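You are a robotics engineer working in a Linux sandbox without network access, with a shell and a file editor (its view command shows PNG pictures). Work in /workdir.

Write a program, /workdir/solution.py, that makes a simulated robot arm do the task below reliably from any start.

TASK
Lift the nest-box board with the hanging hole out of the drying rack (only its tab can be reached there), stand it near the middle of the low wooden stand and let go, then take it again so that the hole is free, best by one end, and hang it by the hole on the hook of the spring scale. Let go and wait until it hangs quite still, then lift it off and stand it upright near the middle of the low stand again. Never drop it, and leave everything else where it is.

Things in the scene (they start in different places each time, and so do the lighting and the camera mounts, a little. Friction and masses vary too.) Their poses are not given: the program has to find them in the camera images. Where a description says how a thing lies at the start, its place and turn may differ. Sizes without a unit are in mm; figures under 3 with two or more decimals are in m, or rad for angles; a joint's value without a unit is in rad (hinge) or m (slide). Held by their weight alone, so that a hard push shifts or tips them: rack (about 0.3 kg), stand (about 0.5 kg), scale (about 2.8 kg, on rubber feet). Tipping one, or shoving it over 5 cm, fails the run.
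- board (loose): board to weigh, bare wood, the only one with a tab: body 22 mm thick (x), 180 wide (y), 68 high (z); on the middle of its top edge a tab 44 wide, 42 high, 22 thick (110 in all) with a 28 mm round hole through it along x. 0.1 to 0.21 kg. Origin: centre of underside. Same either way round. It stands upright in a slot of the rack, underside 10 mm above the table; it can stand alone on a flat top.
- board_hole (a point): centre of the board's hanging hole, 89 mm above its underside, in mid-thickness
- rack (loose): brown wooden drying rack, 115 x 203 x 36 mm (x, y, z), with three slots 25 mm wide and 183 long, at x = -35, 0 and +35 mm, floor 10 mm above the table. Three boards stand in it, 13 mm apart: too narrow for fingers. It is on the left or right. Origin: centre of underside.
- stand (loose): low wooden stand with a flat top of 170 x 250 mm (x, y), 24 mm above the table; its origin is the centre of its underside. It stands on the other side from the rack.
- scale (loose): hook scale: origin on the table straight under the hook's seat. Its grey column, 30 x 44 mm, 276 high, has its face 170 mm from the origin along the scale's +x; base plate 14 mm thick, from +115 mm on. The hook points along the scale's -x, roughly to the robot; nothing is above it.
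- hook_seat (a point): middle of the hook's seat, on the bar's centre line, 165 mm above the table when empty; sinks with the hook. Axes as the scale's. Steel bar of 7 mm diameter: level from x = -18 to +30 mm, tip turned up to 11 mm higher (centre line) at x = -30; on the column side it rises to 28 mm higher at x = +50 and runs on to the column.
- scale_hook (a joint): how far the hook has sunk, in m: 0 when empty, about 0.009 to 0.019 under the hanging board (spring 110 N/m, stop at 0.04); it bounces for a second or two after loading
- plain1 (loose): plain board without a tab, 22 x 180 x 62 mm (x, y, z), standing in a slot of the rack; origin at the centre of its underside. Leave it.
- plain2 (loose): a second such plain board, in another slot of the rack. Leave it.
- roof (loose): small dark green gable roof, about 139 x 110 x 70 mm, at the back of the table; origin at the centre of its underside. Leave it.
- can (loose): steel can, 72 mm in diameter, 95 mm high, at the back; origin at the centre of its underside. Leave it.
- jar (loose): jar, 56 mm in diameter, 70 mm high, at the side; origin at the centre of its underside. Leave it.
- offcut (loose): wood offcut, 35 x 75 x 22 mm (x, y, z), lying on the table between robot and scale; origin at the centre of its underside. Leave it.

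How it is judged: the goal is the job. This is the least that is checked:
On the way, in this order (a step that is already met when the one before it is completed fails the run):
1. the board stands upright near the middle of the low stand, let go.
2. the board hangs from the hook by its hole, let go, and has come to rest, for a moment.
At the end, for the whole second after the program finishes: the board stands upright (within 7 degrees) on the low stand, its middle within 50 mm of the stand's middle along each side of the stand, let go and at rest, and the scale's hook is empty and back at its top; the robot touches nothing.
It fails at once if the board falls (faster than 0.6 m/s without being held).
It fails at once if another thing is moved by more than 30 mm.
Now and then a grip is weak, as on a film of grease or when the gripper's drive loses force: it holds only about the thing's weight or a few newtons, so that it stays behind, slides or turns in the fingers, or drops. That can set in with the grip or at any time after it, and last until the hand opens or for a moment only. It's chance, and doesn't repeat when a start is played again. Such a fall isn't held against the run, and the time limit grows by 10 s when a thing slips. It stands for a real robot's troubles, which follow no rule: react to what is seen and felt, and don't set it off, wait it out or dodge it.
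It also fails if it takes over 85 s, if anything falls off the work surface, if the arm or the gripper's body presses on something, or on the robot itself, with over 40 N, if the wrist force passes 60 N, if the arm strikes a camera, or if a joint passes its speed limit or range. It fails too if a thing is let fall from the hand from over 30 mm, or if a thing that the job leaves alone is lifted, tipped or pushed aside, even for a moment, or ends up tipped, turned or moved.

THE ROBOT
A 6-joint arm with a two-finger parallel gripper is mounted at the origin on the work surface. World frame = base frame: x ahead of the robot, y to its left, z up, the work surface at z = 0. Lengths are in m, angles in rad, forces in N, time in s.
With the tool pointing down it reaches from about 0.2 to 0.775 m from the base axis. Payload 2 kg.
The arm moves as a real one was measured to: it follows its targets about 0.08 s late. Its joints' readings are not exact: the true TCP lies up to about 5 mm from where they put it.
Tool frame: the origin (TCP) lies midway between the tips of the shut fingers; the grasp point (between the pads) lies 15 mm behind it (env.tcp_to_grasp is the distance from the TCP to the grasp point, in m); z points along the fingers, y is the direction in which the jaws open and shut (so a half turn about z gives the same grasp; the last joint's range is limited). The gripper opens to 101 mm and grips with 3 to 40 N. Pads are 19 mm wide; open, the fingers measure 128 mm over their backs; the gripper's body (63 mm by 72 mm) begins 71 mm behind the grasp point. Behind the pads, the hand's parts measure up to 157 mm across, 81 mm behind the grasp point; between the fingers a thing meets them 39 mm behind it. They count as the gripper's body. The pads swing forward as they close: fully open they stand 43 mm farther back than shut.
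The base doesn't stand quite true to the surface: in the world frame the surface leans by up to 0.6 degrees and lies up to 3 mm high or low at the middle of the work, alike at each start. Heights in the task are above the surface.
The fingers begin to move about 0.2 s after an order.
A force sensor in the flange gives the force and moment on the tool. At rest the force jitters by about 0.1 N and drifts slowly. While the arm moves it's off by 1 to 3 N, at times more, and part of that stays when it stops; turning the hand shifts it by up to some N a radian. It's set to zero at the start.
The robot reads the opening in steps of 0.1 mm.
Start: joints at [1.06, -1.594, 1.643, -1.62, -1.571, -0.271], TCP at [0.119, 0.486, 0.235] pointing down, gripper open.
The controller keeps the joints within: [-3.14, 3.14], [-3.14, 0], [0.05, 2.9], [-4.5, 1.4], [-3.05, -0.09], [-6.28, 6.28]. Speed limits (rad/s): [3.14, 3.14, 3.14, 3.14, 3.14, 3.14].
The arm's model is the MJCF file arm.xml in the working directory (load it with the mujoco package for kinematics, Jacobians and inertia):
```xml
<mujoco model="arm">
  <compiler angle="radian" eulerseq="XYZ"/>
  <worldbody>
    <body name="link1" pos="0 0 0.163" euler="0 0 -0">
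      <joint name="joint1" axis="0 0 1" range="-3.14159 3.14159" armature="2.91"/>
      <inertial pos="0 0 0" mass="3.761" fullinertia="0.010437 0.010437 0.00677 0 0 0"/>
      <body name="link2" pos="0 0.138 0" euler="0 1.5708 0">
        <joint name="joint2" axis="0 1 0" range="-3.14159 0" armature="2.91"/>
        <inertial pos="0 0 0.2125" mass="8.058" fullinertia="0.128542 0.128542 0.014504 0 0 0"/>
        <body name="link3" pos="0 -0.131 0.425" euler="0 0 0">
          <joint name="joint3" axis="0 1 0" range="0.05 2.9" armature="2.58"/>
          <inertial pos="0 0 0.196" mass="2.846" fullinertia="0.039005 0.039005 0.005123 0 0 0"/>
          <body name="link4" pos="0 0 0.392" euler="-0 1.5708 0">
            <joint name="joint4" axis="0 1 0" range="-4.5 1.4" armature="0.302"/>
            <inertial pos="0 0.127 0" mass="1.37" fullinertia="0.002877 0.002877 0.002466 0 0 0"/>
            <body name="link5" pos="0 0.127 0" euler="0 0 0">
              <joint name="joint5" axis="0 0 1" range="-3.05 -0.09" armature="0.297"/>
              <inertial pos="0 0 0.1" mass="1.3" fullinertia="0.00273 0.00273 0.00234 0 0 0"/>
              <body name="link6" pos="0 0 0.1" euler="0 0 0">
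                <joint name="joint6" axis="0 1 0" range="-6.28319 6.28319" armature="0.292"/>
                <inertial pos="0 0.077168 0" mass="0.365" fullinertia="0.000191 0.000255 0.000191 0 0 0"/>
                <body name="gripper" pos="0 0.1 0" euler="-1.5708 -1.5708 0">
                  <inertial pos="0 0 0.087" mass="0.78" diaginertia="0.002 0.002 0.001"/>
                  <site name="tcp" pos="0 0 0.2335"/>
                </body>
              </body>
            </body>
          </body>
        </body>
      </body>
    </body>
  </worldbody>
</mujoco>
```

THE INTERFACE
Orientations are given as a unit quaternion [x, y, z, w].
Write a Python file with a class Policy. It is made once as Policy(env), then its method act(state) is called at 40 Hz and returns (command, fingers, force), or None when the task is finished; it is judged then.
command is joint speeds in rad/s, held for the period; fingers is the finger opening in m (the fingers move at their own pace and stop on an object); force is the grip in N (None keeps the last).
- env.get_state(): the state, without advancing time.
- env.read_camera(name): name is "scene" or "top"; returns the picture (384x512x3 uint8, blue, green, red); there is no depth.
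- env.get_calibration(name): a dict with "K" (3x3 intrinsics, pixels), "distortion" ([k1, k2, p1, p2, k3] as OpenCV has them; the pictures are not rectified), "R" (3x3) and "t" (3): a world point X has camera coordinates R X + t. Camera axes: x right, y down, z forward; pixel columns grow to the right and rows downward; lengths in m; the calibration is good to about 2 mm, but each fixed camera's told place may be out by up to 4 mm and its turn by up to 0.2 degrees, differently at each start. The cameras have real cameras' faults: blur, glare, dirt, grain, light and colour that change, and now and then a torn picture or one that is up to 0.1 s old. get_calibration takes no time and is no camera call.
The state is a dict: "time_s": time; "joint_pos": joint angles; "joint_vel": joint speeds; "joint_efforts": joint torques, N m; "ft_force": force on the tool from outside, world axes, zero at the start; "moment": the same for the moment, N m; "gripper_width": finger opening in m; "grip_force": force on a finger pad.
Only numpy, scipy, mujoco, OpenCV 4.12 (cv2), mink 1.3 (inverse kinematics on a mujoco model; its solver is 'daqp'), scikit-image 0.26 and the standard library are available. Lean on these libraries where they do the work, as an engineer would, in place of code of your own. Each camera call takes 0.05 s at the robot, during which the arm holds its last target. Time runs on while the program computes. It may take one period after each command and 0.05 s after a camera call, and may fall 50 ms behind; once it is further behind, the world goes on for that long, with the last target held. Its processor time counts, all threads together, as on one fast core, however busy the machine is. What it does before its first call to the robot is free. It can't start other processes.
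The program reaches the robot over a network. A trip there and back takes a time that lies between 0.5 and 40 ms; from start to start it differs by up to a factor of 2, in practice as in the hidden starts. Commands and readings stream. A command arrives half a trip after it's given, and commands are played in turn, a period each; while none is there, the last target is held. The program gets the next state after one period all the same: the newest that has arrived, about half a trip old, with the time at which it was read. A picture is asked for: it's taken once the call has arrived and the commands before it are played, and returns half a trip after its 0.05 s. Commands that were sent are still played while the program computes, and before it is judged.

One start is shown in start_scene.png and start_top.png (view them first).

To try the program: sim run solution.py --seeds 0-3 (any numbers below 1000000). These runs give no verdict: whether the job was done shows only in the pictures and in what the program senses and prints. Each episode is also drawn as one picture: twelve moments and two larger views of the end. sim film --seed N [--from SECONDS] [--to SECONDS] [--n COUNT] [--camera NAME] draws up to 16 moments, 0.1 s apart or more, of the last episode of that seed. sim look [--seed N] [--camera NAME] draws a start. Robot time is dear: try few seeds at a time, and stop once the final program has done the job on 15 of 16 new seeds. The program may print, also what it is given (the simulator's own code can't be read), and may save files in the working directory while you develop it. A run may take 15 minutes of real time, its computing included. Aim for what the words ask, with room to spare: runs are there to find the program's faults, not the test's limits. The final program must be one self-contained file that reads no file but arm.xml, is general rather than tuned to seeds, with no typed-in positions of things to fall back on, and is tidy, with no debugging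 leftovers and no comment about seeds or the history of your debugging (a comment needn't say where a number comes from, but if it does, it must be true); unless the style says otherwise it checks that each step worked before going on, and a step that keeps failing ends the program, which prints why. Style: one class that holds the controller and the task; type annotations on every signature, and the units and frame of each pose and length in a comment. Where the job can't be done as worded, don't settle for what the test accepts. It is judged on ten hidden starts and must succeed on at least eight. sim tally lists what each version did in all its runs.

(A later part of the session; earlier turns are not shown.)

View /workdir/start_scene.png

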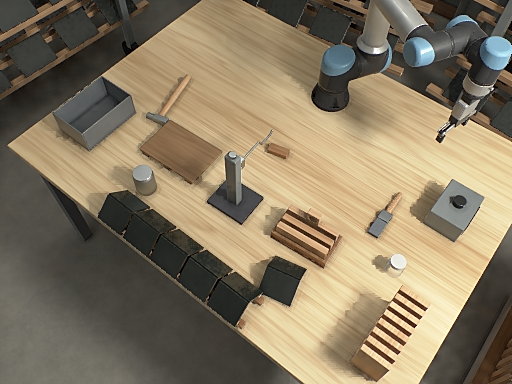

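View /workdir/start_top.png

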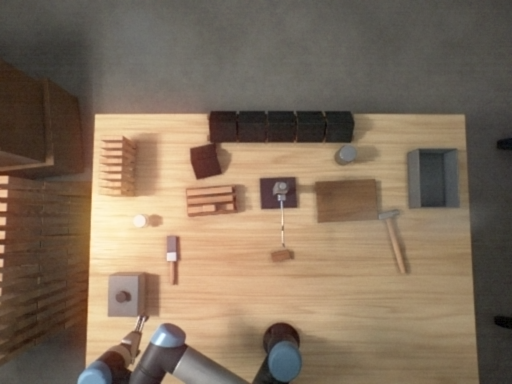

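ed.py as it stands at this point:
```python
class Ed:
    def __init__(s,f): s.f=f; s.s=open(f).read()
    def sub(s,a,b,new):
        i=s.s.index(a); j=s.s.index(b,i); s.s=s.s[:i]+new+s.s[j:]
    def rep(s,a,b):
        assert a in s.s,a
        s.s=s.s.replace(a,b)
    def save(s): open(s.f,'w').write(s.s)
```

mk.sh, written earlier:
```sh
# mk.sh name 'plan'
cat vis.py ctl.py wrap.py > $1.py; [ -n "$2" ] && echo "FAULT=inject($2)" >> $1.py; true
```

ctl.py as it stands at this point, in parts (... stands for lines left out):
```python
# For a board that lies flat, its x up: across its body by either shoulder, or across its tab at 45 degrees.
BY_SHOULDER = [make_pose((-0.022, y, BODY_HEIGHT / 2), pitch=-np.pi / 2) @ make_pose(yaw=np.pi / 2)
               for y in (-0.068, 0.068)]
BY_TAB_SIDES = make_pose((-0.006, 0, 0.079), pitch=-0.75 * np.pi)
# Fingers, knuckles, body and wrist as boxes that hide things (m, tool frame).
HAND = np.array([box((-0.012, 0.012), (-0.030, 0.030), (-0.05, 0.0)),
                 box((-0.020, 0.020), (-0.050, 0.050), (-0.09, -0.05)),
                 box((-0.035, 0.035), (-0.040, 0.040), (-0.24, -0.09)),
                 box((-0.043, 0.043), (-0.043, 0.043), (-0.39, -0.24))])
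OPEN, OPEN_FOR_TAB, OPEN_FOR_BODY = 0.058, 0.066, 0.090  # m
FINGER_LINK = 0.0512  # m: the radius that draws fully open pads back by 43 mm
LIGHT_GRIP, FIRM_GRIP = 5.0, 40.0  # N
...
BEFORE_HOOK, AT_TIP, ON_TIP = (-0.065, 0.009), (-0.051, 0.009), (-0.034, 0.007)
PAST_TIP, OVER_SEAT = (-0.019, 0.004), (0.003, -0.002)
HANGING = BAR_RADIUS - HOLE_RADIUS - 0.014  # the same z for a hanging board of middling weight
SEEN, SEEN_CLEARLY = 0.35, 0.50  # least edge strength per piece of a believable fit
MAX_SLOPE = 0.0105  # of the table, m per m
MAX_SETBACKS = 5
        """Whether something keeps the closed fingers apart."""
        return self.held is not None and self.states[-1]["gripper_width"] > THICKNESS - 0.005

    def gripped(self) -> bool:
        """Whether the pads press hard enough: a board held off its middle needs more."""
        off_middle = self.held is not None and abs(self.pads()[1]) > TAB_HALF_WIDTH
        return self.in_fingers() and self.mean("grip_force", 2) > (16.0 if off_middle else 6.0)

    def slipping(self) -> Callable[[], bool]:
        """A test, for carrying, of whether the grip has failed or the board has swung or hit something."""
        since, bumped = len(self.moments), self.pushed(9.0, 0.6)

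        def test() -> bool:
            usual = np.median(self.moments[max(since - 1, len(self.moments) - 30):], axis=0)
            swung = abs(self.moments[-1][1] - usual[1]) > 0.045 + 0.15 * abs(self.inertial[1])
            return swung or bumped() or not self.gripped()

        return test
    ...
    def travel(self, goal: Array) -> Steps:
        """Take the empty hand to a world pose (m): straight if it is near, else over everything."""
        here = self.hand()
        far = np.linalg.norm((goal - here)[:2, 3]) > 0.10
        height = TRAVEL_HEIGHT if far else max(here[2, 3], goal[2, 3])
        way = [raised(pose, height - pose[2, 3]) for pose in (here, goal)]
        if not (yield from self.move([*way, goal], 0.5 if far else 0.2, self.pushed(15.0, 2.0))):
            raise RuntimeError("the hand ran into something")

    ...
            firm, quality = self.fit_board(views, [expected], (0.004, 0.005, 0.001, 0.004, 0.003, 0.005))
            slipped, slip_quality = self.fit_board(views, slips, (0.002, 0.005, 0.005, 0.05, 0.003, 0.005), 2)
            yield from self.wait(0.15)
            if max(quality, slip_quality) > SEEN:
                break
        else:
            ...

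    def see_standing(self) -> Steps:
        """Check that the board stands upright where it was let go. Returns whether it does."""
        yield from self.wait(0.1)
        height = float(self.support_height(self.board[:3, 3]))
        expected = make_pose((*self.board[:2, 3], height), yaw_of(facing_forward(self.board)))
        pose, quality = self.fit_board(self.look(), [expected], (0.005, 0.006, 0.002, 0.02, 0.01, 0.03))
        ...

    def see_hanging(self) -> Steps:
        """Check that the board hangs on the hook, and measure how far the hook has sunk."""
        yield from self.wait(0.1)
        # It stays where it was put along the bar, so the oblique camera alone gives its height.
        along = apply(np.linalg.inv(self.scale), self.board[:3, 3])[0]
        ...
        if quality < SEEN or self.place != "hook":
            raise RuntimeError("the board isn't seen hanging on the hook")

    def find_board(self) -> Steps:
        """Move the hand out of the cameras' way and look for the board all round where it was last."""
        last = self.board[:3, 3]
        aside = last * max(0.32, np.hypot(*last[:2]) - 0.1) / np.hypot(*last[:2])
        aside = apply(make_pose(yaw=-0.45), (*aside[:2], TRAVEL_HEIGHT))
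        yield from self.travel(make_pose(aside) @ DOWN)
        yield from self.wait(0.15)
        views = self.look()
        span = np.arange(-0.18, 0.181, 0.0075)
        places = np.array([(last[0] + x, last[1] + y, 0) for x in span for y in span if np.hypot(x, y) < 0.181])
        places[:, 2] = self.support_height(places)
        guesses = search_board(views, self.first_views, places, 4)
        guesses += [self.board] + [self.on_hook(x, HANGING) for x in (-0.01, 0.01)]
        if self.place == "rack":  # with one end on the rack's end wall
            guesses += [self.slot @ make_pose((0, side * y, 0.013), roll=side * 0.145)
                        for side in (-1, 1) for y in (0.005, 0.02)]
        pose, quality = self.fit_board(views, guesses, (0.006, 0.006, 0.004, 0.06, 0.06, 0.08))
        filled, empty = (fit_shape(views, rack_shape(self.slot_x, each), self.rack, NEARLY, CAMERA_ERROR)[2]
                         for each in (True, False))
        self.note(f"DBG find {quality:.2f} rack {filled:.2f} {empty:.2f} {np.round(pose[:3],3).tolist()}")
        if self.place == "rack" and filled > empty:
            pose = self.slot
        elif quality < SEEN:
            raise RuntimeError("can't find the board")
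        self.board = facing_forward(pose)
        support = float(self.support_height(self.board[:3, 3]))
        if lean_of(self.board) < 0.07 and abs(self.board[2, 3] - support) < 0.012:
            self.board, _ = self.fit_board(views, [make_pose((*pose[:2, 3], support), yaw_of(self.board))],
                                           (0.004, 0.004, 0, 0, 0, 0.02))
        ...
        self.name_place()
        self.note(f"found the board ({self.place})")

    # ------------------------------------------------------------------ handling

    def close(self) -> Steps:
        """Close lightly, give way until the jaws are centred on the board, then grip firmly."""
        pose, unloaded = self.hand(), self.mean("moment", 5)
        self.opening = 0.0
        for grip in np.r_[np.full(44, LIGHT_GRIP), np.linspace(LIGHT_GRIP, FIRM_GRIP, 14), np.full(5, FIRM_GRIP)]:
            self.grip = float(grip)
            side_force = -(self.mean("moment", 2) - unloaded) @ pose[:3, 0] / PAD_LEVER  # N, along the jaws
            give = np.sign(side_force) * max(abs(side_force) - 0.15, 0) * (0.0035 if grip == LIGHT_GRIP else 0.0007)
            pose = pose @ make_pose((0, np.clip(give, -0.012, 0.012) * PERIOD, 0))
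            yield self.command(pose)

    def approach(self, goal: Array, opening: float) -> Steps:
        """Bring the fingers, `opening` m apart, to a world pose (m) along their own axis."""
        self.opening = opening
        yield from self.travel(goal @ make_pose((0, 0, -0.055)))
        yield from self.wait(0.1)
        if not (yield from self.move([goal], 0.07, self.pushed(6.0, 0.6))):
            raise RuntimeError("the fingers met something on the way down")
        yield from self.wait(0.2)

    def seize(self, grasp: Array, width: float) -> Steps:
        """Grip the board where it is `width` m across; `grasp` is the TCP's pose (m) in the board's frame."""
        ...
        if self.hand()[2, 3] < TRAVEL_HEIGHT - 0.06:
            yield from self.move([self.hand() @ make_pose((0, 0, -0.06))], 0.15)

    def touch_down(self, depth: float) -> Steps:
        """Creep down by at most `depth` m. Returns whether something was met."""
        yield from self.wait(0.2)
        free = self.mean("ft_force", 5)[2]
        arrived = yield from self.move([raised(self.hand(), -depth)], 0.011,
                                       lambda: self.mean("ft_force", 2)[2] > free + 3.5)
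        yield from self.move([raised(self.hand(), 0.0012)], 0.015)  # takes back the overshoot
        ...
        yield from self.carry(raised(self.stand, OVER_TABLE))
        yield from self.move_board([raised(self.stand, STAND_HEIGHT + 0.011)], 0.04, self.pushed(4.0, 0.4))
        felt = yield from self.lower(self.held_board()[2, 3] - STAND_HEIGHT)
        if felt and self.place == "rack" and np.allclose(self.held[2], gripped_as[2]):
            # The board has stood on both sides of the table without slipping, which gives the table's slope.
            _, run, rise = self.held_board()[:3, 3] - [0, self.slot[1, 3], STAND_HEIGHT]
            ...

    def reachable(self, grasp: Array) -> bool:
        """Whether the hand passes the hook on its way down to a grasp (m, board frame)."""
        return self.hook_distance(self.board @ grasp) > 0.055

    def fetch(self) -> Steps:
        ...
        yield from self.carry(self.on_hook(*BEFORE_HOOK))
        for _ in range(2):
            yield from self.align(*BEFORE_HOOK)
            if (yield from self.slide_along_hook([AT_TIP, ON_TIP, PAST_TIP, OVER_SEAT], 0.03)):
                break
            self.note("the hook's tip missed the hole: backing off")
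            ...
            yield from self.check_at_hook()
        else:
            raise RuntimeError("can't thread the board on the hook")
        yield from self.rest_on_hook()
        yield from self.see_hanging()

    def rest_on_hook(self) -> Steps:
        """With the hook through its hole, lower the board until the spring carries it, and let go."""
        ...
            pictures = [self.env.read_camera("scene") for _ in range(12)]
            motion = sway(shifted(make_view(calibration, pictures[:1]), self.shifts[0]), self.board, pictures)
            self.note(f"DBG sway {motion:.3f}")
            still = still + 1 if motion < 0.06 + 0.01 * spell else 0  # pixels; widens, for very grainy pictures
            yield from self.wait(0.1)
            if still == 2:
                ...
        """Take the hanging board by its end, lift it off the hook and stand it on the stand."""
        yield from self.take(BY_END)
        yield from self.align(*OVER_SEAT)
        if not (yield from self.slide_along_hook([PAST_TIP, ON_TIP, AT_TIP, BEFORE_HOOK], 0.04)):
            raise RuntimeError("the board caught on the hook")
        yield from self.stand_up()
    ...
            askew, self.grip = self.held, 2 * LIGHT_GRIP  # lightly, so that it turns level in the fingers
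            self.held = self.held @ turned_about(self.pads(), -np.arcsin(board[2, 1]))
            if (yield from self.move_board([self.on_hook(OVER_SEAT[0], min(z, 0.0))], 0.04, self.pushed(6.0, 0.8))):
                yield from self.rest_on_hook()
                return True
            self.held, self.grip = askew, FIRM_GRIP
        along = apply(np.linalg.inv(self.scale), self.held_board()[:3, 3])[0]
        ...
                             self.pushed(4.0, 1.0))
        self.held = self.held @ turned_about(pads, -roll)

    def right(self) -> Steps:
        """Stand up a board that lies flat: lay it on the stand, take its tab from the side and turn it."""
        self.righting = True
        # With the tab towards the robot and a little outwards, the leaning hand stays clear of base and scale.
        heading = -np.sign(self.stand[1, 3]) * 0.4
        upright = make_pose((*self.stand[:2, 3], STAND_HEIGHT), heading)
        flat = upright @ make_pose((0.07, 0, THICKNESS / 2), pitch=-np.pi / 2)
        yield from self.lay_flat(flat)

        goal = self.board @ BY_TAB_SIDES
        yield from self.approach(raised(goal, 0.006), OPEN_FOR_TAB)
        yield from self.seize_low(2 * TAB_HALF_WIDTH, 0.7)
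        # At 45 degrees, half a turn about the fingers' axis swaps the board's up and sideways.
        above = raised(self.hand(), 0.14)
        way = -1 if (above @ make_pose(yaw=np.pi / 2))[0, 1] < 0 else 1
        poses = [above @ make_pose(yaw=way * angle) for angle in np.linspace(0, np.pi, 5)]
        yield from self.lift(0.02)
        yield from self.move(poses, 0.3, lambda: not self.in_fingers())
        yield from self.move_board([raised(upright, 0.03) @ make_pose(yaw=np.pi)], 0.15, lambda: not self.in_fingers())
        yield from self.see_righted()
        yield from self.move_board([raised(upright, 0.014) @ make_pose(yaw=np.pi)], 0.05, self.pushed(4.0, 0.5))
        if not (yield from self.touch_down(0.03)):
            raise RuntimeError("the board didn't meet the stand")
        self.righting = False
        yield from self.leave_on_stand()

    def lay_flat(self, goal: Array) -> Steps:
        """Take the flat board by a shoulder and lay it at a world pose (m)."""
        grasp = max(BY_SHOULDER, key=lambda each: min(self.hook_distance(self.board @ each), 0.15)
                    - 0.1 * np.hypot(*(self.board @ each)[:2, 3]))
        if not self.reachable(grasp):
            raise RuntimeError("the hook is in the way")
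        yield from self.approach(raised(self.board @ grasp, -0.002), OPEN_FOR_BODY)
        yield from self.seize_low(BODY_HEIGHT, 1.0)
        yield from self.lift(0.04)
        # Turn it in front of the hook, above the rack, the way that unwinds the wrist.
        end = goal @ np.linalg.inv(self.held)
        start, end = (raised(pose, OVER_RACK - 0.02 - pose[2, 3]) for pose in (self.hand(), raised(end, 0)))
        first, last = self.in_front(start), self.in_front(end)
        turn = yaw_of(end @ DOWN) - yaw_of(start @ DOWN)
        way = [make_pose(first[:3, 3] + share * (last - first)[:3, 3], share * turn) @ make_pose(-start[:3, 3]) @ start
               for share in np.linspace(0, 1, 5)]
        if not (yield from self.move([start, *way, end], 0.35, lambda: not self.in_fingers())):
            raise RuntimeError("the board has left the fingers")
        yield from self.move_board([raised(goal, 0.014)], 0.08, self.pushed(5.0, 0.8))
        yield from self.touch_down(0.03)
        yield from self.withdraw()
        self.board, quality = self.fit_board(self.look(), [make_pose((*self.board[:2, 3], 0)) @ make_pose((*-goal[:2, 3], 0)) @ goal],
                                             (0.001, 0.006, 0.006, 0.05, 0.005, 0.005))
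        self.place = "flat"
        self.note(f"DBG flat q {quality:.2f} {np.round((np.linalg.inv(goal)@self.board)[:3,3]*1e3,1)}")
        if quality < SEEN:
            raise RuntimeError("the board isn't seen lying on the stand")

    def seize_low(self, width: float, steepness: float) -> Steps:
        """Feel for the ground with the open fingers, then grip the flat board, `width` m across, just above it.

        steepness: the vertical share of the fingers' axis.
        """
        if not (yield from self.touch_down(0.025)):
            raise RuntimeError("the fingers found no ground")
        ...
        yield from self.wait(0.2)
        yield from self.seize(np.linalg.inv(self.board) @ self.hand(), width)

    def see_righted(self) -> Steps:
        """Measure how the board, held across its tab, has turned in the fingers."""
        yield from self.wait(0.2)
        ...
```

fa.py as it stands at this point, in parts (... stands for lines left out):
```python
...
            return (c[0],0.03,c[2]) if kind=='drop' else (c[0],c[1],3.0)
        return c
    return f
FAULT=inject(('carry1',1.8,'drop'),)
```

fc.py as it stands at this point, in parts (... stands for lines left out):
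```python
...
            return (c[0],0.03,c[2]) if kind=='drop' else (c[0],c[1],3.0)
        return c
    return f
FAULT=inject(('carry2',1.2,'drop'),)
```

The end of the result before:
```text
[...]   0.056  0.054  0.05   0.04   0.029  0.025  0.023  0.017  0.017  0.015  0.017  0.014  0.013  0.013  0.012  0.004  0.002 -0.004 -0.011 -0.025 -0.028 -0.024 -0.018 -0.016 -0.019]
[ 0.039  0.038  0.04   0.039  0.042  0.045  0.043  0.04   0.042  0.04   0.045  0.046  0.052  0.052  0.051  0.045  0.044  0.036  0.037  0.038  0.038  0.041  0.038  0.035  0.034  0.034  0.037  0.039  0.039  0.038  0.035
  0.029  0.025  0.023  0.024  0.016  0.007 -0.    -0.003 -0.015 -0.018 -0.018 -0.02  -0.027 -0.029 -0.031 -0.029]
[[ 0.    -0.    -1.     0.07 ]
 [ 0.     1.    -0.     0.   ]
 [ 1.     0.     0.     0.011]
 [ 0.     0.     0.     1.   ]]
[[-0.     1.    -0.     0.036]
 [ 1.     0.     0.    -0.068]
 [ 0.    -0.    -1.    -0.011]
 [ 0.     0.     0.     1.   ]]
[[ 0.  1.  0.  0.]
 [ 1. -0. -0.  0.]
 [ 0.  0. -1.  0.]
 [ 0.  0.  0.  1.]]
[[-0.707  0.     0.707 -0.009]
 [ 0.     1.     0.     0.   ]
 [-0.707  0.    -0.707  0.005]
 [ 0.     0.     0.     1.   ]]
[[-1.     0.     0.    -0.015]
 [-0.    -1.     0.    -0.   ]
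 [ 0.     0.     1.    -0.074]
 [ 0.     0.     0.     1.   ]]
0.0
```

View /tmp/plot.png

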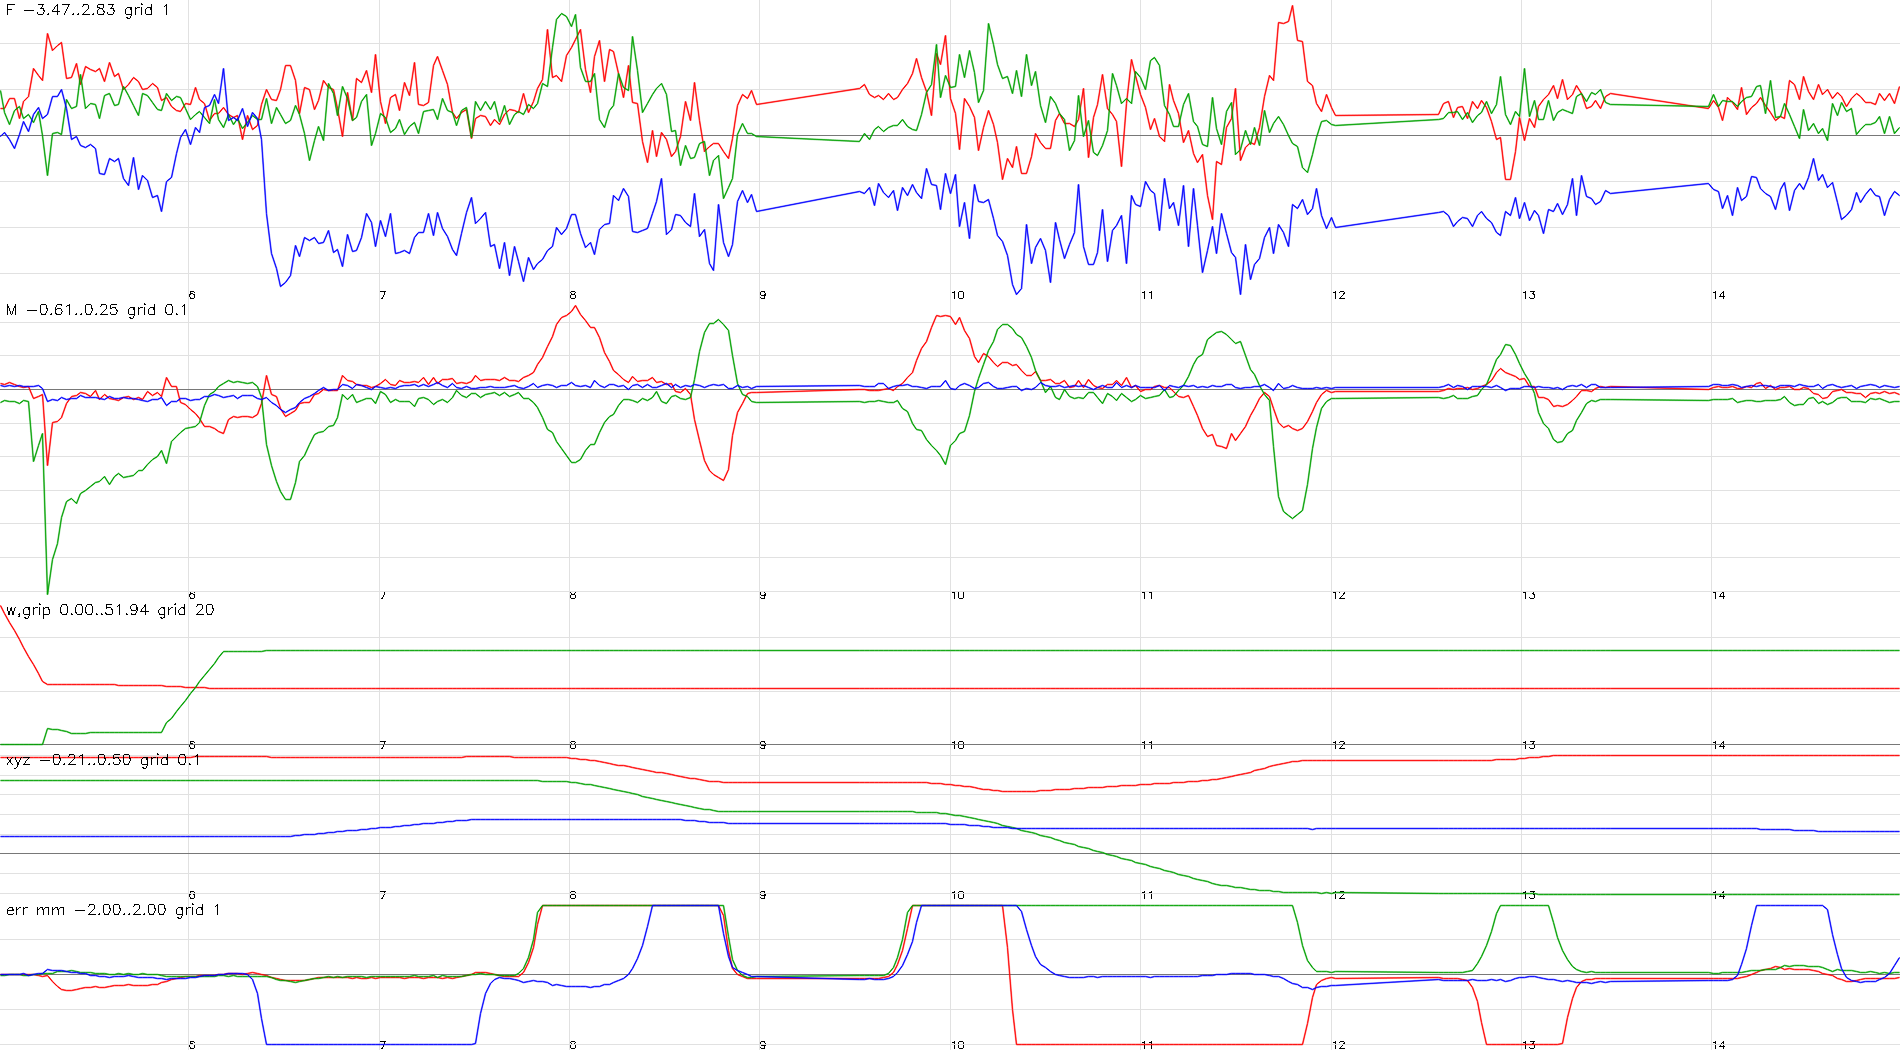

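```bash
cd /workdir; python - <<'E'
from ed import Ed
e=Ed('ctl.py')
e.sub("    def gripped","    def slipping",'''    def held_by_end(self) -> bool:
        """Whether the board is held off its middle, so that its weight twists the pads."""
        return self.held is not None and abs(self.pads()[1]) > TAB_HALF_WIDTH

    def gripped(self) -> bool:
        """Whether the pads press hard enough for the way the board is held."""
        return self.in_fingers() and self.mean("grip_force", 2) > (16.0 if self.held_by_end() else 6.0)

''')
e.rep("> 0.045 + 0.15 * abs(self.inertial[1])","> 0.05 + 0.1 * abs(self.inertial[1])")
e.rep("return swung or bumped()","return (swung and self.held_by_end()) or bumped()")
e.rep('''        end = goal @ np.linalg.inv(self.held)
        start, end = (raised(pose, OVER_RACK - 0.02 - pose[2, 3]) for pose in (self.hand(), raised(end, 0)))''','''        start, end = (raised(pose, OVER_RACK - 0.02 - pose[2, 3])
                      for pose in (self.hand(), goal @ np.linalg.inv(self.held)))''')
e.rep('''[make_pose((*self.board[:2, 3], 0)) @ make_pose((*-goal[:2, 3], 0)) @ goal],
                                             (0.001''','''[goal], (0.001''')
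e.rep('''        self.place = "flat"\n''','')
e.rep('''        height = TRAVEL_HEIGHT if far else max(here[2, 3], goal[2, 3])
''','''        turning = Rotation.from_matrix(here[:3, :3].T @ goal[:3, :3]).magnitude() > 0.5
        height = TRAVEL_HEIGHT if far else max(here[2, 3], goal[2, 3]) + 0.05 * turning
''')
e.rep("0.5 if far else 0.2","0.5 if far else 0.35 if turning else 0.2")
e.rep('if felt and self.place == "rack" and np.allclose','if felt and np.allclose(self.board, self.slot) and np.allclose')
e.save()
E
mv data/r*.pkl old/
sh mk.sh fa "('carry1',1.8,'drop'),"; sh mk.sh fc "('carry2',1.2,'drop'),"; 
(sim run fa.py --seeds 0 > /tmp/1.txt; sim run fc.py --seeds 5 >/tmp/2.txt); cat /tmp/1.txt /tmp/2.txt
```

```text
seed 0: ran (92.32 s, 2.42 s of it while the program computed)
  peaks (forces smoothed over 0.04 s; joint_speed as a share of its limit): {'wrist_N': 28.3, 'joint_speed': 0.59}
  printed:
      7.3 s  DBG closed [-0.   2.1 -0. ] w 0.0212 f 34.4
     10.5 s  INJECT drop
     10.9 s  DBG suspect
     11.8 s  setback: the board has left the fingers
     14.8 s  DBG find 1.10 rack 0.61 0.87 [[0.01, -0.094, -0.996, 0.358], [0.012, 0.996, -0.094, 0.148], [1.0, -0.011, 0.011, 0.015]]
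     14.8 s  found the board (loose)
     21.6 s  DBG ground [-42.2 -67.8  33.8]
     23.9 s  DBG closed [-0.  -0.4 -0. ] w 0.0671 f 44.3
     29.5 s  DBG flat q 1.19 [ 0.5 -5.6  5.5]
     35.6 s  DBG ground [-12.1   0.   79. ]
     37.8 s  DBG closed [-0.   0.2  0. ] w 0.0430 f 37.5
     43.2 s  DBG righted q 1.07 [ 3.   2.3 -0.5] lean 0.9
     46.4 s  DBG standing q 0.94 [-5.1 -2.6  4.2] lean 0.8
     46.4 s  the board stands on the stand
     52.1 s  DBG closed [-0. -0. -0.] w 0.0212 f 34.5
     53.7 s  DBG held q 0.64 slip q 1.00 slide [-3.5  0.   5.7] turn -10.2
     53.7 s  setback: the board sagged in the fingers
     56.6 s  DBG lower felt False z 0.0142
     57.9 s  DBG standing q 0.92 [-2.3  1.9  1.8] lean 0.6
     61.6 s  DBG closed [-0.  -0.2 -0. ] w 0.0212 f 34.5
     63.2 s  DBG held q 0.97 slip q 1.03 slide [-1.8  1.8  0.2] turn -0.0
     65.7 s  DBG held q 0.68 slip q 0.78 slide [-1.  -0.1  1.7] turn -0.1
     70.7 s  DBG hanging q 1.05 [  2.9  -0.4 -20.6] lean 0.3
     70.7 s  DBG sway 0.065
     72.1 s  DBG sway 0.066
     73.0 s  DBG sway 0.082
     73.9 s  DBG sway 0.067
     74.8 s  DBG sway 0.065
     75.9 s  DBG hanging q 1.02 [  2.8   0.2 -20.1] lean 0.2
     75.9 s  the board hangs still
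     79.5 s  DBG closed [ 0. -0. -0.] w 0.0212 f 35.3
     81.1 s  DBG held q 0.83 slip q 0.83 slide [1.1 0.3 0.6] turn 0.1
    data/r1799226092984030087.pkl
     84.3 s  DBG suspect
     85.2 s  DBG held q 0.82 slip q 0.83 slide [0.1 0.4 0.3] turn 0.0
     87.2 s  DBG held q 1.09 slip q 1.14 slide [-0.4 -1.6  1.2] turn -0.0
     89.2 s  DBG lower felt True z 0.0259
     90.5 s  DBG standing q 1.13 [-0.   0.5  2.2] lean 0.6
     90.5 s  the board stands on the stand
     90.5 s  done
    data/r1799226100925961044.pkl
seed 0 drawn, picture: /workdir/pics/film_32_0.png
1 run
seed 5: stopped at 85.00 s: out of time (85.0 s, 2.16 s of it while the program computed)
  peaks (forces smoothed over 0.04 s; joint_speed as a share of its limit): {'wrist_N': 15.87, 'joint_speed': 0.58}
  printed:
      7.3 s  DBG closed [-0.   0.4 -0. ] w 0.0212 f 34.5
     12.4 s  DBG held q 1.05 slip q 1.09 slide [ 0.7 -6.7  1.4] turn 0.0
     14.1 s  DBG lower felt True z 0.0292
     14.1 s  DBG slope 0.0088
     15.4 s  DBG standing q 0.92 [-2.2 -1.1  4.2] lean 0.8
     15.4 s  the board stands on the stand
     19.8 s  DBG closed [ 0.  -0.2 -0. ] w 0.0212 f 34.4
     21.3 s  DBG held q 1.00 slip q 1.03 slide [-3.1 -2.1  1.1] turn 0.0
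     22.6 s  INJECT drop
     23.0 s  DBG suspect
     23.9 s  DBG held q 0.31 slip q 0.44 slide [ -3.2 -12.   -9.5] turn 20.6
     23.9 s  setback: the board slipped in the fingers
     26.8 s  DBG find 0.94 rack 0.51 0.71 [[-0.003, -0.214, 0.977, 0.443], [0.015, -0.977, -0.214, -0.028], [1.0, 0.015, 0.006, 0.013]]
     26.8 s  found the board (loose)
     34.2 s  DBG ground [-40.  -68.3  33.9]
     36.5 s  DBG closed [0.  1.3 0. ] w 0.0673 f 42.2
     45.5 s  DBG flat q 0.95 [ 1.1 -4.4 -4.6]
     51.9 s  DBG ground [-14.9   0.   79. ]
     54.0 s  DBG closed [-0.   0.1 -0. ] w 0.0431 f 37.2
     59.4 s  DBG righted q 1.07 [-7.   2.8  6.2] lean 0.8
     63.5 s  DBG standing q 1.02 [ 6.7 -3.5  4.8] lean 0.4
     63.5 s  the board stands on the stand
     69.2 s  DBG closed [ 0.  -0.2 -0. ] w 0.0213 f 34.0
     70.8 s  DBG held q 1.04 slip q 1.06 slide [ 1.3 -0.4  1.3] turn -0.0
     73.5 s  DBG held q 0.55 slip q 0.56 slide [0.4 3.5 0.8] turn 0.1
     74.6 s  DBG held q 0.55 slip q 0.60 slide [-0.4  1.1  1. ] turn 0.1
     79.6 s  DBG hanging q 0.68 [  3.   -0.2 -20.9] lean 0.7
     79.6 s  DBG sway 0.208
     81.0 s  DBG sway 0.134
     81.9 s  DBG sway 0.039
     82.8 s  DBG sway 0.036
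     83.8 s  DBG hanging q 0.73 [  2.9   0.2 -19.9] lean 0.4
     83.8 s  the board hangs still
    data/r1799226184634066784.pkl
seed 5 drawn, picture: /workdir/pics/film_33_5.png
1 run
```

```bash
cd /workdir; python - <<'E'
import pickle,numpy as np
for f in ('data/r1799226100925961044.pkl','data/r1799226184634066784.pkl'):
    L=pickle.load(open(f,'rb')); t=np.array([s['time_s'] for s in L['st']]); F=np.linalg.norm([s['ft_force'] for s in L['st']],axis=1)
    print([(round(t[i],1),round(F[i])) for i in range(3,len(F)-3) if F[i]>9 and F[i]==F[i-3:i+4].max()])
E
sim film --seed 5 --from 26 --to 66 --n 16
```

View /workdir/pics/part_5_0.png

```text
[(np.float64(21.5), 33), (np.float64(22.7), 11), (np.float64(28.2), 27), (np.float64(32.3), 9), (np.float64(35.5), 13), (np.float64(38.6), 10), (np.float64(45.0), 13), (np.float64(89.0), 16)]
[(np.float64(14.0), 13), (np.float64(34.0), 19), (np.float64(35.4), 9), (np.float64(36.4), 12), (np.float64(44.3), 16), (np.float64(51.8), 13)]
picture: /workdir/pics/part_1_5.png
```

```text
The path /workdir/pics/part_5_0.png does not exist. Please provide a valid path.
```

View /workdir/pics/part_1_5.png

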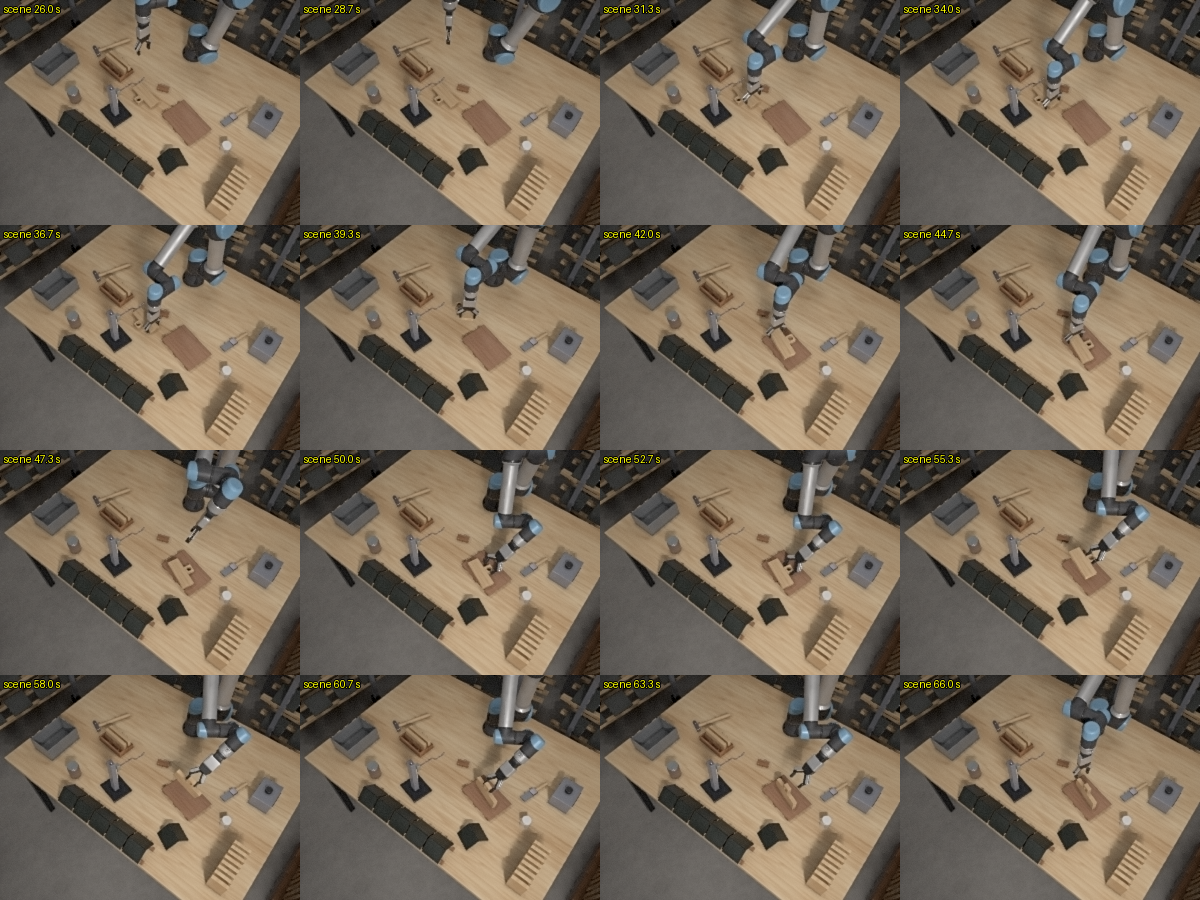

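```bash
cd /workdir; python - <<'E'
from ed import Ed
e=Ed('ctl.py')
e.sub("    def close(self)","    def approach",'''    def close(self) -> Steps:
        """Close lightly, give way until the jaws are centred on the board, then grip firmly."""
        pose, unloaded = self.hand(), self.mean("moment", 5)
        self.opening, self.grip = 0.0, LIGHT_GRIP
        touching = centred = firm = 0  # periods
        for period in range(120):
            side_force = -(self.mean("moment", 2) - unloaded) @ pose[:3, 0] / PAD_LEVER  # N, along the jaws
            touching += self.states[-1]["grip_force"] > 1.0
            centred = centred + 1 if touching and abs(side_force) < 0.4 else 0
            if self.grip > LIGHT_GRIP or centred >= 5 or touching > 32 or period > 64:
                self.grip = min(self.grip + 3.5, FIRM_GRIP)
            firm += self.grip == FIRM_GRIP
            if firm > 4:
                return
            gain = 0.004 if self.grip == LIGHT_GRIP else 0.0007  # m/s per N
            give = gain * np.sign(side_force) * max(abs(side_force) - 0.15, 0)
            pose = pose @ make_pose((0, np.clip(give, -0.012, 0.012) * PERIOD, 0))
            yield self.command(pose)

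''')
e.rep("self.move([goal], 0.07, self.pushed(6.0, 0.6))","self.move([goal], 0.09, self.pushed(6.0, 0.6))")
e.rep('''        yield from self.wait(0.1)
        if not (yield from self.move([goal], 0.09''','''        if not (yield from self.move([goal], 0.09''')
e.rep('''        far = np.linalg.norm((goal - here)[:2, 3]) > 0.10
''','''        room = self.hook_distance(here) + self.hook_distance(goal) - 0.09  # m it can go without nearing the hook
        far = np.linalg.norm((goal - here)[:2, 3]) > np.clip(room, 0.02, 0.20)
''')
e.rep('''        return self.hook_distance(self.board @ grasp) > 0.055''','''        pose = self.board @ grasp
        return self.hook_distance(pose) > 0.050 + 0.04 * abs(pose[:3, 1] @ self.scale[:3, 1])''')
e.rep('''            if max(quality, slip_quality) > SEEN:''','''            if max(quality, slip_quality) > SEEN and self.in_fingers():''')
e.sub("    def find_board","        span = np.arange(-0.18",'''    def find_board(self) -> Steps:
        """Look for the board all round where it was last; if it isn't plain to see, with the hand out of the way."""
        yield from self.wait(0.1)
        pose, quality = self.search(self.look())
        if quality < SEEN_PLAINLY:
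            x, y, _ = self.board[:3, 3]
            aside = make_pose(yaw=np.arctan2(y, x) - 0.45) @ make_pose((max(0.32, np.hypot(x, y) - 0.1), 0, 0))
            yield from self.travel(make_pose((*aside[:2, 3], TRAVEL_HEIGHT)) @ DOWN)
            yield from self.wait(0.15)
            pose, quality = self.search(self.look())
        if quality < SEEN:
            raise RuntimeError("can't find the board")
        self.board = pose
        self.name_place()
        self.note(f"found the board ({self.place})")
        yield from self.wait(0.1)

    def search(self, views: Sequence[View]) -> tuple[Array, float]:
        """The likeliest world pose (m) of the board at rest near where it was last, and its edge strength."""
        if self.place == "rack":
            filled, empty = (fit_shape(views, rack_shape(self.slot_x, each), self.rack, NEARLY, CAMERA_ERROR)[2]
                             for each in (True, False))
            self.note(f"DBG rack {filled:.2f} {empty:.2f}")
            if filled > empty + 0.02:
                return self.slot, filled
        last = self.board[:3, 3]
''')
e.sub("        filled, empty = (fit_shape(views, rack_shape(self.slot_x, each), self.rack, NEARLY, CAMERA_ERROR)[2]\n                         for each in (True, False))\n        self.note(f\"DBG find","    # ------------------------------------------------------------------ handling",'''        self.note(f"DBG find {quality:.2f} {np.round(pose[:3],3).tolist()}")
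        pose = facing_forward(pose)
        support = float(self.support_height(pose[:3, 3]))
        if lean_of(pose) < 0.07 and abs(pose[2, 3] - support) < 0.012:
            pose, _ = self.fit_board(views, [make_pose((*pose[:2, 3], support), yaw_of(pose))], NEARLY)
        elif abs(pose[2, 0]) < 0.1:  # so slight a lean across its thickness is only noise
            pose = make_pose(pose[:3, 3], yaw_of(pose), roll=np.arcsin(pose[2, 1]))
        return pose, quality

''')
e.rep("SEEN, SEEN_CLEARLY = 0.35, 0.50  # least edge strength per piece of a believable fit","SEEN, SEEN_CLEARLY, SEEN_PLAINLY = 0.35, 0.50, 0.70  # edge strengths per piece at which a fit is believed")
e.rep("[AT_TIP, ON_TIP, PAST_TIP, OVER_SEAT], 0.03)","[AT_TIP, ON_TIP, PAST_TIP, OVER_SEAT], 0.035)")
e.rep("[PAST_TIP, ON_TIP, AT_TIP, BEFORE_HOOK], 0.04)","[PAST_TIP, ON_TIP, AT_TIP, BEFORE_HOOK], 0.05)")
e.rep("motion < 0.06 + 0.01 * spell","motion < 0.08 + 0.01 * spell")
e.rep('''        yield from self.rest_on_hook()
        yield from self.see_hanging()
''','''        yield from self.rest_on_hook()
        self.place = "hook"
''')
e.rep('''def touch_down(self, depth: float) -> Steps:
        """Creep down by at most `depth` m. Returns whether something was met."""''','''def touch_down(self, depth: float, speed: float = 0.011) -> Steps:
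        """Creep down by at most `depth` m, at `speed` m/s. Returns whether something was met."""''')
e.rep("[raised(self.hand(), -depth)], 0.011,","[raised(self.hand(), -depth)], speed,")
e.sub("    def right(self)","    def see_righted",'''    def right(self) -> Steps:
        """Stand up a board that lies flat: lay it on the stand, take its tab from the side and turn it."""
        self.righting = True
        # With the tab towards the robot and a little outwards, the leaning hand stays clear of base and scale.
        middle = make_pose((*self.stand[:2, 3], STAND_HEIGHT), -0.4 * np.sign(self.stand[1, 3]))
        yield from self.lay_flat(middle @ make_pose((0.07, 0, THICKNESS / 2), pitch=-np.pi / 2))
        yield from self.approach(self.board @ BY_TAB_SIDES, OPEN_FOR_TAB)
        yield from self.seize(BY_TAB_SIDES, 2 * TAB_HALF_WIDTH)

        # At 45 degrees, half a turn about the fingers' axis swaps the board's up and sideways.
        above = raised(self.hand(), 0.145)
        sense = np.sign((above @ make_pose(yaw=np.pi / 2))[0, 1])  # the one that unwinds the wrist
        upright = middle @ make_pose(yaw=np.pi)
        yield from self.move([above], 0.25, lambda: not self.in_fingers())
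        yield from self.move([above @ make_pose(yaw=sense * angle) for angle in np.linspace(0, np.pi, 5)]
                             + [raised(upright, 0.035) @ BY_TAB_SIDES], 0.5, lambda: not self.in_fingers())
        yield from self.see_righted()
        yield from self.move_board([raised(upright, 0.009)], 0.05, self.pushed(4.0, 0.5))
        if not (yield from self.touch_down(0.025)):
            raise RuntimeError("the board didn't meet the stand")
        self.righting = False
        yield from self.leave_on_stand()

    def lay_flat(self, goal: Array) -> Steps:
        """Take the flat board by a shoulder and lay it at a world pose (m)."""
        grasps = [grasp for grasp in BY_SHOULDER if self.reachable(grasp)]
        if not grasps:
            raise RuntimeError("the hook is in the way")
        grasp = max(grasps, key=lambda each: min(self.hook_distance(self.board @ each), 0.15))
        shoulder = self.board @ grasp
        ground = float(self.support_height(shoulder[:3, 3]))
        shoulder = make_pose((*shoulder[:2, 3], ground - pad_setback(OPEN_FOR_BODY)), yaw_of(shoulder @ DOWN)) @ DOWN

        # The fingertips must work just above the ground, so they feel for it, which also corrects the arm's height.
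        yield from self.approach(raised(shoulder, 0.009), OPEN_FOR_BODY)
        if not (yield from self.touch_down(0.018, 0.008)):
            raise RuntimeError("the fingers found no ground")
        self.note(f"DBG ground {(shoulder - self.hand())[2, 3]*1e3:.1f}")
        self.offset[2] += np.clip((shoulder - self.hand())[2, 3], -0.006, 0.006)
        swing = pad_setback(OPEN_FOR_BODY) - pad_setback(BODY_HEIGHT)
        yield from self.move([raised(self.hand(), swing + 0.002)], 0.06)
        yield from self.wait(0.2)
        yield from self.seize(grasp, BODY_HEIGHT)

        # Turn it in front of the hook, above the rack, the way that unwinds the wrist.
        start, end = (raised(pose, RACK_HEIGHT + 0.01 - pose[2, 3]) for pose in (self.hand(), goal @ grasp))
        first, last = self.in_front(start)[:3, 3], self.in_front(end)[:3, 3]
        way = [make_pose(place, yaw) @ DOWN for place, yaw
               in zip(np.linspace(first, last, 5), np.linspace(yaw_of(start @ DOWN), yaw_of(end @ DOWN), 5))]
        yield from self.move([start], 0.2, lambda: not self.in_fingers())
        if not (yield from self.move([*way, end], 0.45, lambda: not self.in_fingers())):
            raise RuntimeError("the board has left the fingers")
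        yield from self.move_board([raised(goal, 0.009)], 0.1, self.pushed(5.0, 0.8))
        if not (yield from self.touch_down(0.02)):
            raise RuntimeError("the board didn't meet the stand")
        yield from self.withdraw()
        self.board = goal

''')
e.rep("OPEN, OPEN_FOR_TAB, OPEN_FOR_BODY = 0.058, 0.066, 0.090","OPEN, OPEN_FOR_TAB, OPEN_FOR_BODY = 0.058, 0.070, 0.090")
e.rep("BY_TAB_SIDES = make_pose((-0.006, 0, 0.079)","BY_TAB_SIDES = make_pose((-0.005, 0, 0.079)")
e.save()
E
mv data/r*.pkl old/
sh mk.sh fc "('carry2',1.2,'drop'),"; sh mk.sh fa "('carry3',1.0,'drop'),"; sh mk.sh fb "('lift1',0.7,'weak'),('carry3',0.6,'blip')"; sh mk.sh fd "('lift1',0.8,'drop'),('slide2',0.9,'weak')"
sim run fc.py --seeds 5; sim run fa.py --seeds 7; sim run fb.py --seeds 8; sim run fd.py --seeds 9
```

```text
seed 5: stopped at 85.00 s: out of time (85.0 s, 2.91 s of it while the program computed)
  peaks (forces smoothed over 0.04 s; joint_speed as a share of its limit): {'wrist_N': 18.2, 'joint_speed': 0.73}
  printed:
      6.7 s  DBG closed [-0.   0.4 -0. ] w 0.0212 f 34.4
     11.8 s  DBG held q 1.07 slip q 1.15 slide [ 0.5 -6.6  1. ] turn -0.0
     13.5 s  DBG lower felt True z 0.0292
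     13.5 s  DBG slope 0.0088
     14.9 s  DBG standing q 0.94 [-2.5 -1.   4.4] lean 1.0
     14.9 s  the board stands on the stand
     19.0 s  DBG closed [ 0.  -0.2 -0. ] w 0.0212 f 34.4
     20.6 s  DBG held q 1.01 slip q 1.04 slide [-3.  -1.7  1.1] turn 0.0
     21.8 s  INJECT drop
     22.2 s  DBG suspect
     23.1 s  setback: the board has left the fingers
     24.6 s  DBG find 0.94 [[-0.001, -0.217, 0.976, 0.443], [0.026, -0.976, -0.217, -0.03], [1.0, 0.025, 0.007, 0.013]]
     24.6 s  found the board (loose)
     32.1 s  DBG ground 1.5
     33.7 s  DBG closed [ 0.   0.6 -0. ] w 0.0672 f 43.4
     45.3 s  DBG closed [-0.   0.1 -0. ] w 0.0430 f 37.6
     49.2 s  DBG righted q 1.12 [1.2 1.8 2.9] lean 2.8
     55.1 s  DBG standing q 1.11 [-3.   0.6  3.7] lean 0.3
     55.1 s  setback: the board isn't seen standing on the stand
     56.7 s  DBG find 1.13 [[0.998, -0.06, 0.016, 0.486], [0.06, 0.998, 0.003, 0.176], [-0.016, -0.002, 1.0, 0.029]]
     56.7 s  found the board (loose)
     62.3 s  DBG closed [ 0.  -0.1 -0. ] w 0.0212 f 34.5
     63.9 s  DBG held q 1.10 slip q 1.12 slide [-0.3 -0.4  0.9] turn 0.0
     66.3 s  DBG held q 0.59 slip q 0.59 slide [1.4 2.7 0.7] turn 0.0
     67.4 s  DBG held q 0.59 slip q 0.61 slide [-0.1 -0.9 -0. ] turn 0.1
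     72.0 s  DBG sway 0.054
     72.9 s  DBG sway 0.035
     73.9 s  DBG hanging q 0.73 [  2.8   1.6 -17.9] lean 0.1
     73.9 s  the board hangs still
     76.8 s  DBG closed [ 0.  -0.1 -0. ] w 0.0212 f 35.4
     78.3 s  DBG held q 0.69 slip q 0.69 slide [0.5 0.9 1.3] turn 0.1
     82.9 s  DBG held q 1.05 slip q 1.08 slide [-1.  -4.6  1.3] turn 0.1
    data/r1799226351234057384.pkl
     84.7 s  DBG lower felt True z 0.0284
seed 5 drawn, picture: /workdir/pics/film_34_5.png
1 run
seed 7: stopped at 62.40 s: the arm or the gripper's body pressed on something with over 40 N (arm wrist2 on brush_c1) (62.4 s, 1.79 s of it while the program computed)
  peaks (forces smoothed over 0.04 s; joint_speed as a share of its limit): {'wrist_N': 17.27, 'joint_speed': 0.61}
  printed:
      6.9 s  DBG closed [-0.   1.8 -0. ] w 0.0212 f 34.4
     11.9 s  DBG held q 1.03 slip q 1.02 slide [-3.  -3.9  0.3] turn 0.0
     13.7 s  DBG lower felt True z 0.0289
     13.7 s  DBG slope 0.0088
     15.0 s  DBG standing q 1.05 [-1.9 -1.8  2.7] lean 0.1
     15.0 s  the board stands on the stand
     19.1 s  DBG closed [ 0.  -0.3 -0. ] w 0.0212 f 34.4
     20.7 s  DBG held q 1.07 slip q 1.15 slide [-3.5 -0.5  1. ] turn 0.0
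     23.2 s  DBG held q 0.79 slip q 0.84 slide [ 0.7 -1.2  1.1] turn 0.1
     27.8 s  DBG sway 0.006
     28.8 s  DBG sway 0.003
     29.8 s  DBG hanging q 0.98 [  3.    1.6 -23.3] lean 0.4
     29.8 s  the board hangs still
     32.7 s  DBG closed [ 0.  0. -0.] w 0.0212 f 35.4
     34.3 s  DBG held q 0.97 slip q 1.03 slide [ 0.7 -0.4  1.2] turn 0.0
     37.3 s  INJECT drop
     37.7 s  DBG suspect
     38.6 s  DBG held q 0.51 slip q 0.70 slide [  4.9  -6.8 -16.3] turn -2.5
     38.6 s  setback: the board slipped in the fingers
     39.2 s  DBG lower felt True z 0.0309
     40.5 s  DBG standing q 0.50 [ 6.   4.3 -1.9] lean 1.7
     41.1 s  DBG find 1.36 [[0.003, 0.167, 0.986, 0.439], [0.004, -0.986, 0.167, 0.209], [1.0, 0.004, -0.004, 0.038]]
     41.1 s  found the board (loose)
     48.9 s  DBG ground 1.3
     51.1 s  DBG closed [-0.   1.4  2.7] w 0.0673 f 41.6
seed 7 drawn, picture: /workdir/pics/film_35_7.png
1 run
seed 8: ran (78.63 s, 2.17 s of it while the program computed)
  peaks (forces smoothed over 0.04 s; joint_speed as a share of its limit): {'wrist_N': 11.66, 'joint_speed': 0.48}
  printed:
      5.8 s  DBG closed [ 0.  -0.2 -0. ] w 0.0210 f 34.4
      6.6 s  INJECT weak
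      7.4 s  DBG suspect
      8.3 s  DBG held q 1.15 slip q 1.17 slide [-0.4 -0.5  0.2] turn 0.0
      8.3 s  setback: the board slipped in the fingers
     10.0 s  DBG held q 1.38 slip q 1.39 slide [-0.8  0.1  0.2] turn -0.0
     14.4 s  DBG lower felt True z 0.0011
     15.7 s  DBG standing q 1.16 [-0.3  0.3  1.5] lean 0.4
     19.2 s  DBG closed [ 0.  -0.3 -0. ] w 0.0210 f 34.4
     24.3 s  DBG held q 1.16 slip q 1.18 slide [-1.8  1.   0.8] turn 0.1
     26.9 s  DBG lower felt True z 0.0190
     28.2 s  DBG standing q 0.97 [ 1.   1.4 -0.3] lean 0.3
     28.2 s  the board stands on the stand
     32.0 s  DBG closed [-0.  -0.1 -0. ] w 0.0212 f 34.9
     33.6 s  DBG held q 0.55 slip q 1.01 slide [-0.1 -1.1 -5.9] turn -8.2
     33.6 s  setback: the board sagged in the fingers
     36.1 s  DBG lower felt False z 0.0142
     37.5 s  DBG standing q 0.98 [ 0.9  1.6 -2.1] lean 0.3
     40.5 s  DBG closed [-0. -0. -0.] w 0.0212 f 34.9
     42.1 s  DBG held q 0.99 slip q 1.00 slide [ 0.7  2.2 -0.5] turn -0.0
     42.7 s  INJECT blip
     43.0 s  DBG suspect
     43.9 s  DBG held q 0.39 slip q 0.91 slide [ 1.2 -3.4 -4.1] turn -16.9
     43.9 s  setback: the board slipped in the fingers
     46.2 s  DBG lower felt True z 0.0006
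     47.5 s  DBG standing q 0.84 [-0.2  1.7  0.1] lean 0.2
     51.1 s  DBG closed [-0.  -0.2 -0. ] w 0.0212 f 34.6
     52.7 s  DBG held q 0.87 slip q 0.89 slide [ 0.1  2.4 -0.2] turn 0.0
     55.7 s  DBG held q 0.94 slip q 0.96 slide [ 0.7 -0.4 -0.8] turn 0.1
     60.3 s  DBG sway 0.007
     61.2 s  DBG sway 0.005
     62.3 s  DBG hanging q 1.18 [  3.    1.6 -21.6] lean 1.1
     62.3 s  the board hangs still
     65.2 s  DBG closed [ 0.  0. -0.] w 0.0212 f 35.4
     66.8 s  DBG held q 0.90 slip q 0.92 slide [-1.6 -3.2 -1. ] turn -0.0
     68.0 s  DBG held q 0.91 slip q 0.93 slide [ 0.5  0.4 -0.9] turn -0.0
     73.3 s  DBG held q 1.04 slip q 1.07 slide [-0.3  0.9  0.1] turn 0.0
     75.5 s  DBG lower felt True z 0.0240
     76.8 s  DBG standing q 0.94 [-1.2  0.4 -2.1] lean 0.4
     76.8 s  the board stands on the stand
     76.8 s  done
    data/r1799226497102120580.pkl
seed 8 drawn, picture: /workdir/pics/film_36_8.png
1 run
seed 9: ran (60.43 s, 2.29 s of it while the program computed)
  peaks (forces smoothed over 0.04 s; joint_speed as a share of its limit): {'wrist_N': 3.95, 'joint_speed': 0.49}
  printed:
      5.7 s  DBG closed [ 0.   0.3 -0. ] w 0.0211 f 34.5
      6.5 s  INJECT drop
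      7.3 s  DBG suspect
      7.5 s  setback: the board has left the fingers
      9.0 s  DBG rack 0.91 0.97
      9.0 s  DBG find 0.89 [[0.991, -0.136, 0.016, 0.404], [0.135, 0.99, 0.035, 0.282], [-0.02, -0.032, 0.999, 0.017]]
      9.0 s  found the board (rack)
     13.1 s  DBG closed [ 0. -0. -0.] w 0.0211 f 34.2
     17.9 s  DBG held q 0.94 slip q 0.99 slide [-1.6  3.  -0. ] turn 0.0
     19.6 s  DBG lower felt True z 0.0286
     20.9 s  DBG standing q 0.86 [-0.5  1.2  0. ] lean 0.6
     20.9 s  the board stands on the stand
     24.4 s  DBG closed [-0. -0. -0.] w 0.0212 f 34.6
     26.0 s  DBG held q 0.92 slip q 0.93 slide [-0.6  0.8 -0.2] turn -0.0
     28.6 s  DBG held q 0.88 slip q 0.88 slide [ 0.5 -2.8 -0.5] turn 0.1
     33.3 s  DBG sway 0.008
     34.2 s  DBG sway 0.005
     35.3 s  DBG hanging q 0.96 [  2.9   1.  -20.3] lean 0.7
     35.3 s  the board hangs still
     38.1 s  DBG closed [ 0.  0. -0.] w 0.0212 f 35.4
     39.7 s  DBG held q 0.81 slip q 0.81 slide [0.6 0.  0.9] turn 0.1
     40.9 s  INJECT weak
     41.0 s  DBG stopped on hook False
     41.9 s  DBG held q 0.39 slip q 0.81 slide [ 0.8 -1.2  0.3] turn -8.8
     41.9 s  setback: the board slipped in the fingers
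     46.3 s  DBG hanging q 0.96 [  2.8   2.7 -17. ] lean 0.6
     49.4 s  DBG closed [ 0.  0. -0.] w 0.0212 f 35.4
     51.0 s  DBG held q 0.76 slip q 0.76 slide [-1.1  0.1 -0.9] turn -0.1
     55.6 s  DBG held q 0.90 slip q 0.94 slide [-0.2  3.5 -1. ] turn -0.1
     57.3 s  DBG lower felt True z 0.0289
     58.6 s  DBG standing q 0.88 [-0.6 -2.4 -0.5] lean 0.4
     58.6 s  the board stands on the stand
     58.6 s  done
    data/r1799226568157915695.pkl
seed 9 drawn, picture: /workdir/pics/film_37_9.png
1 run
```

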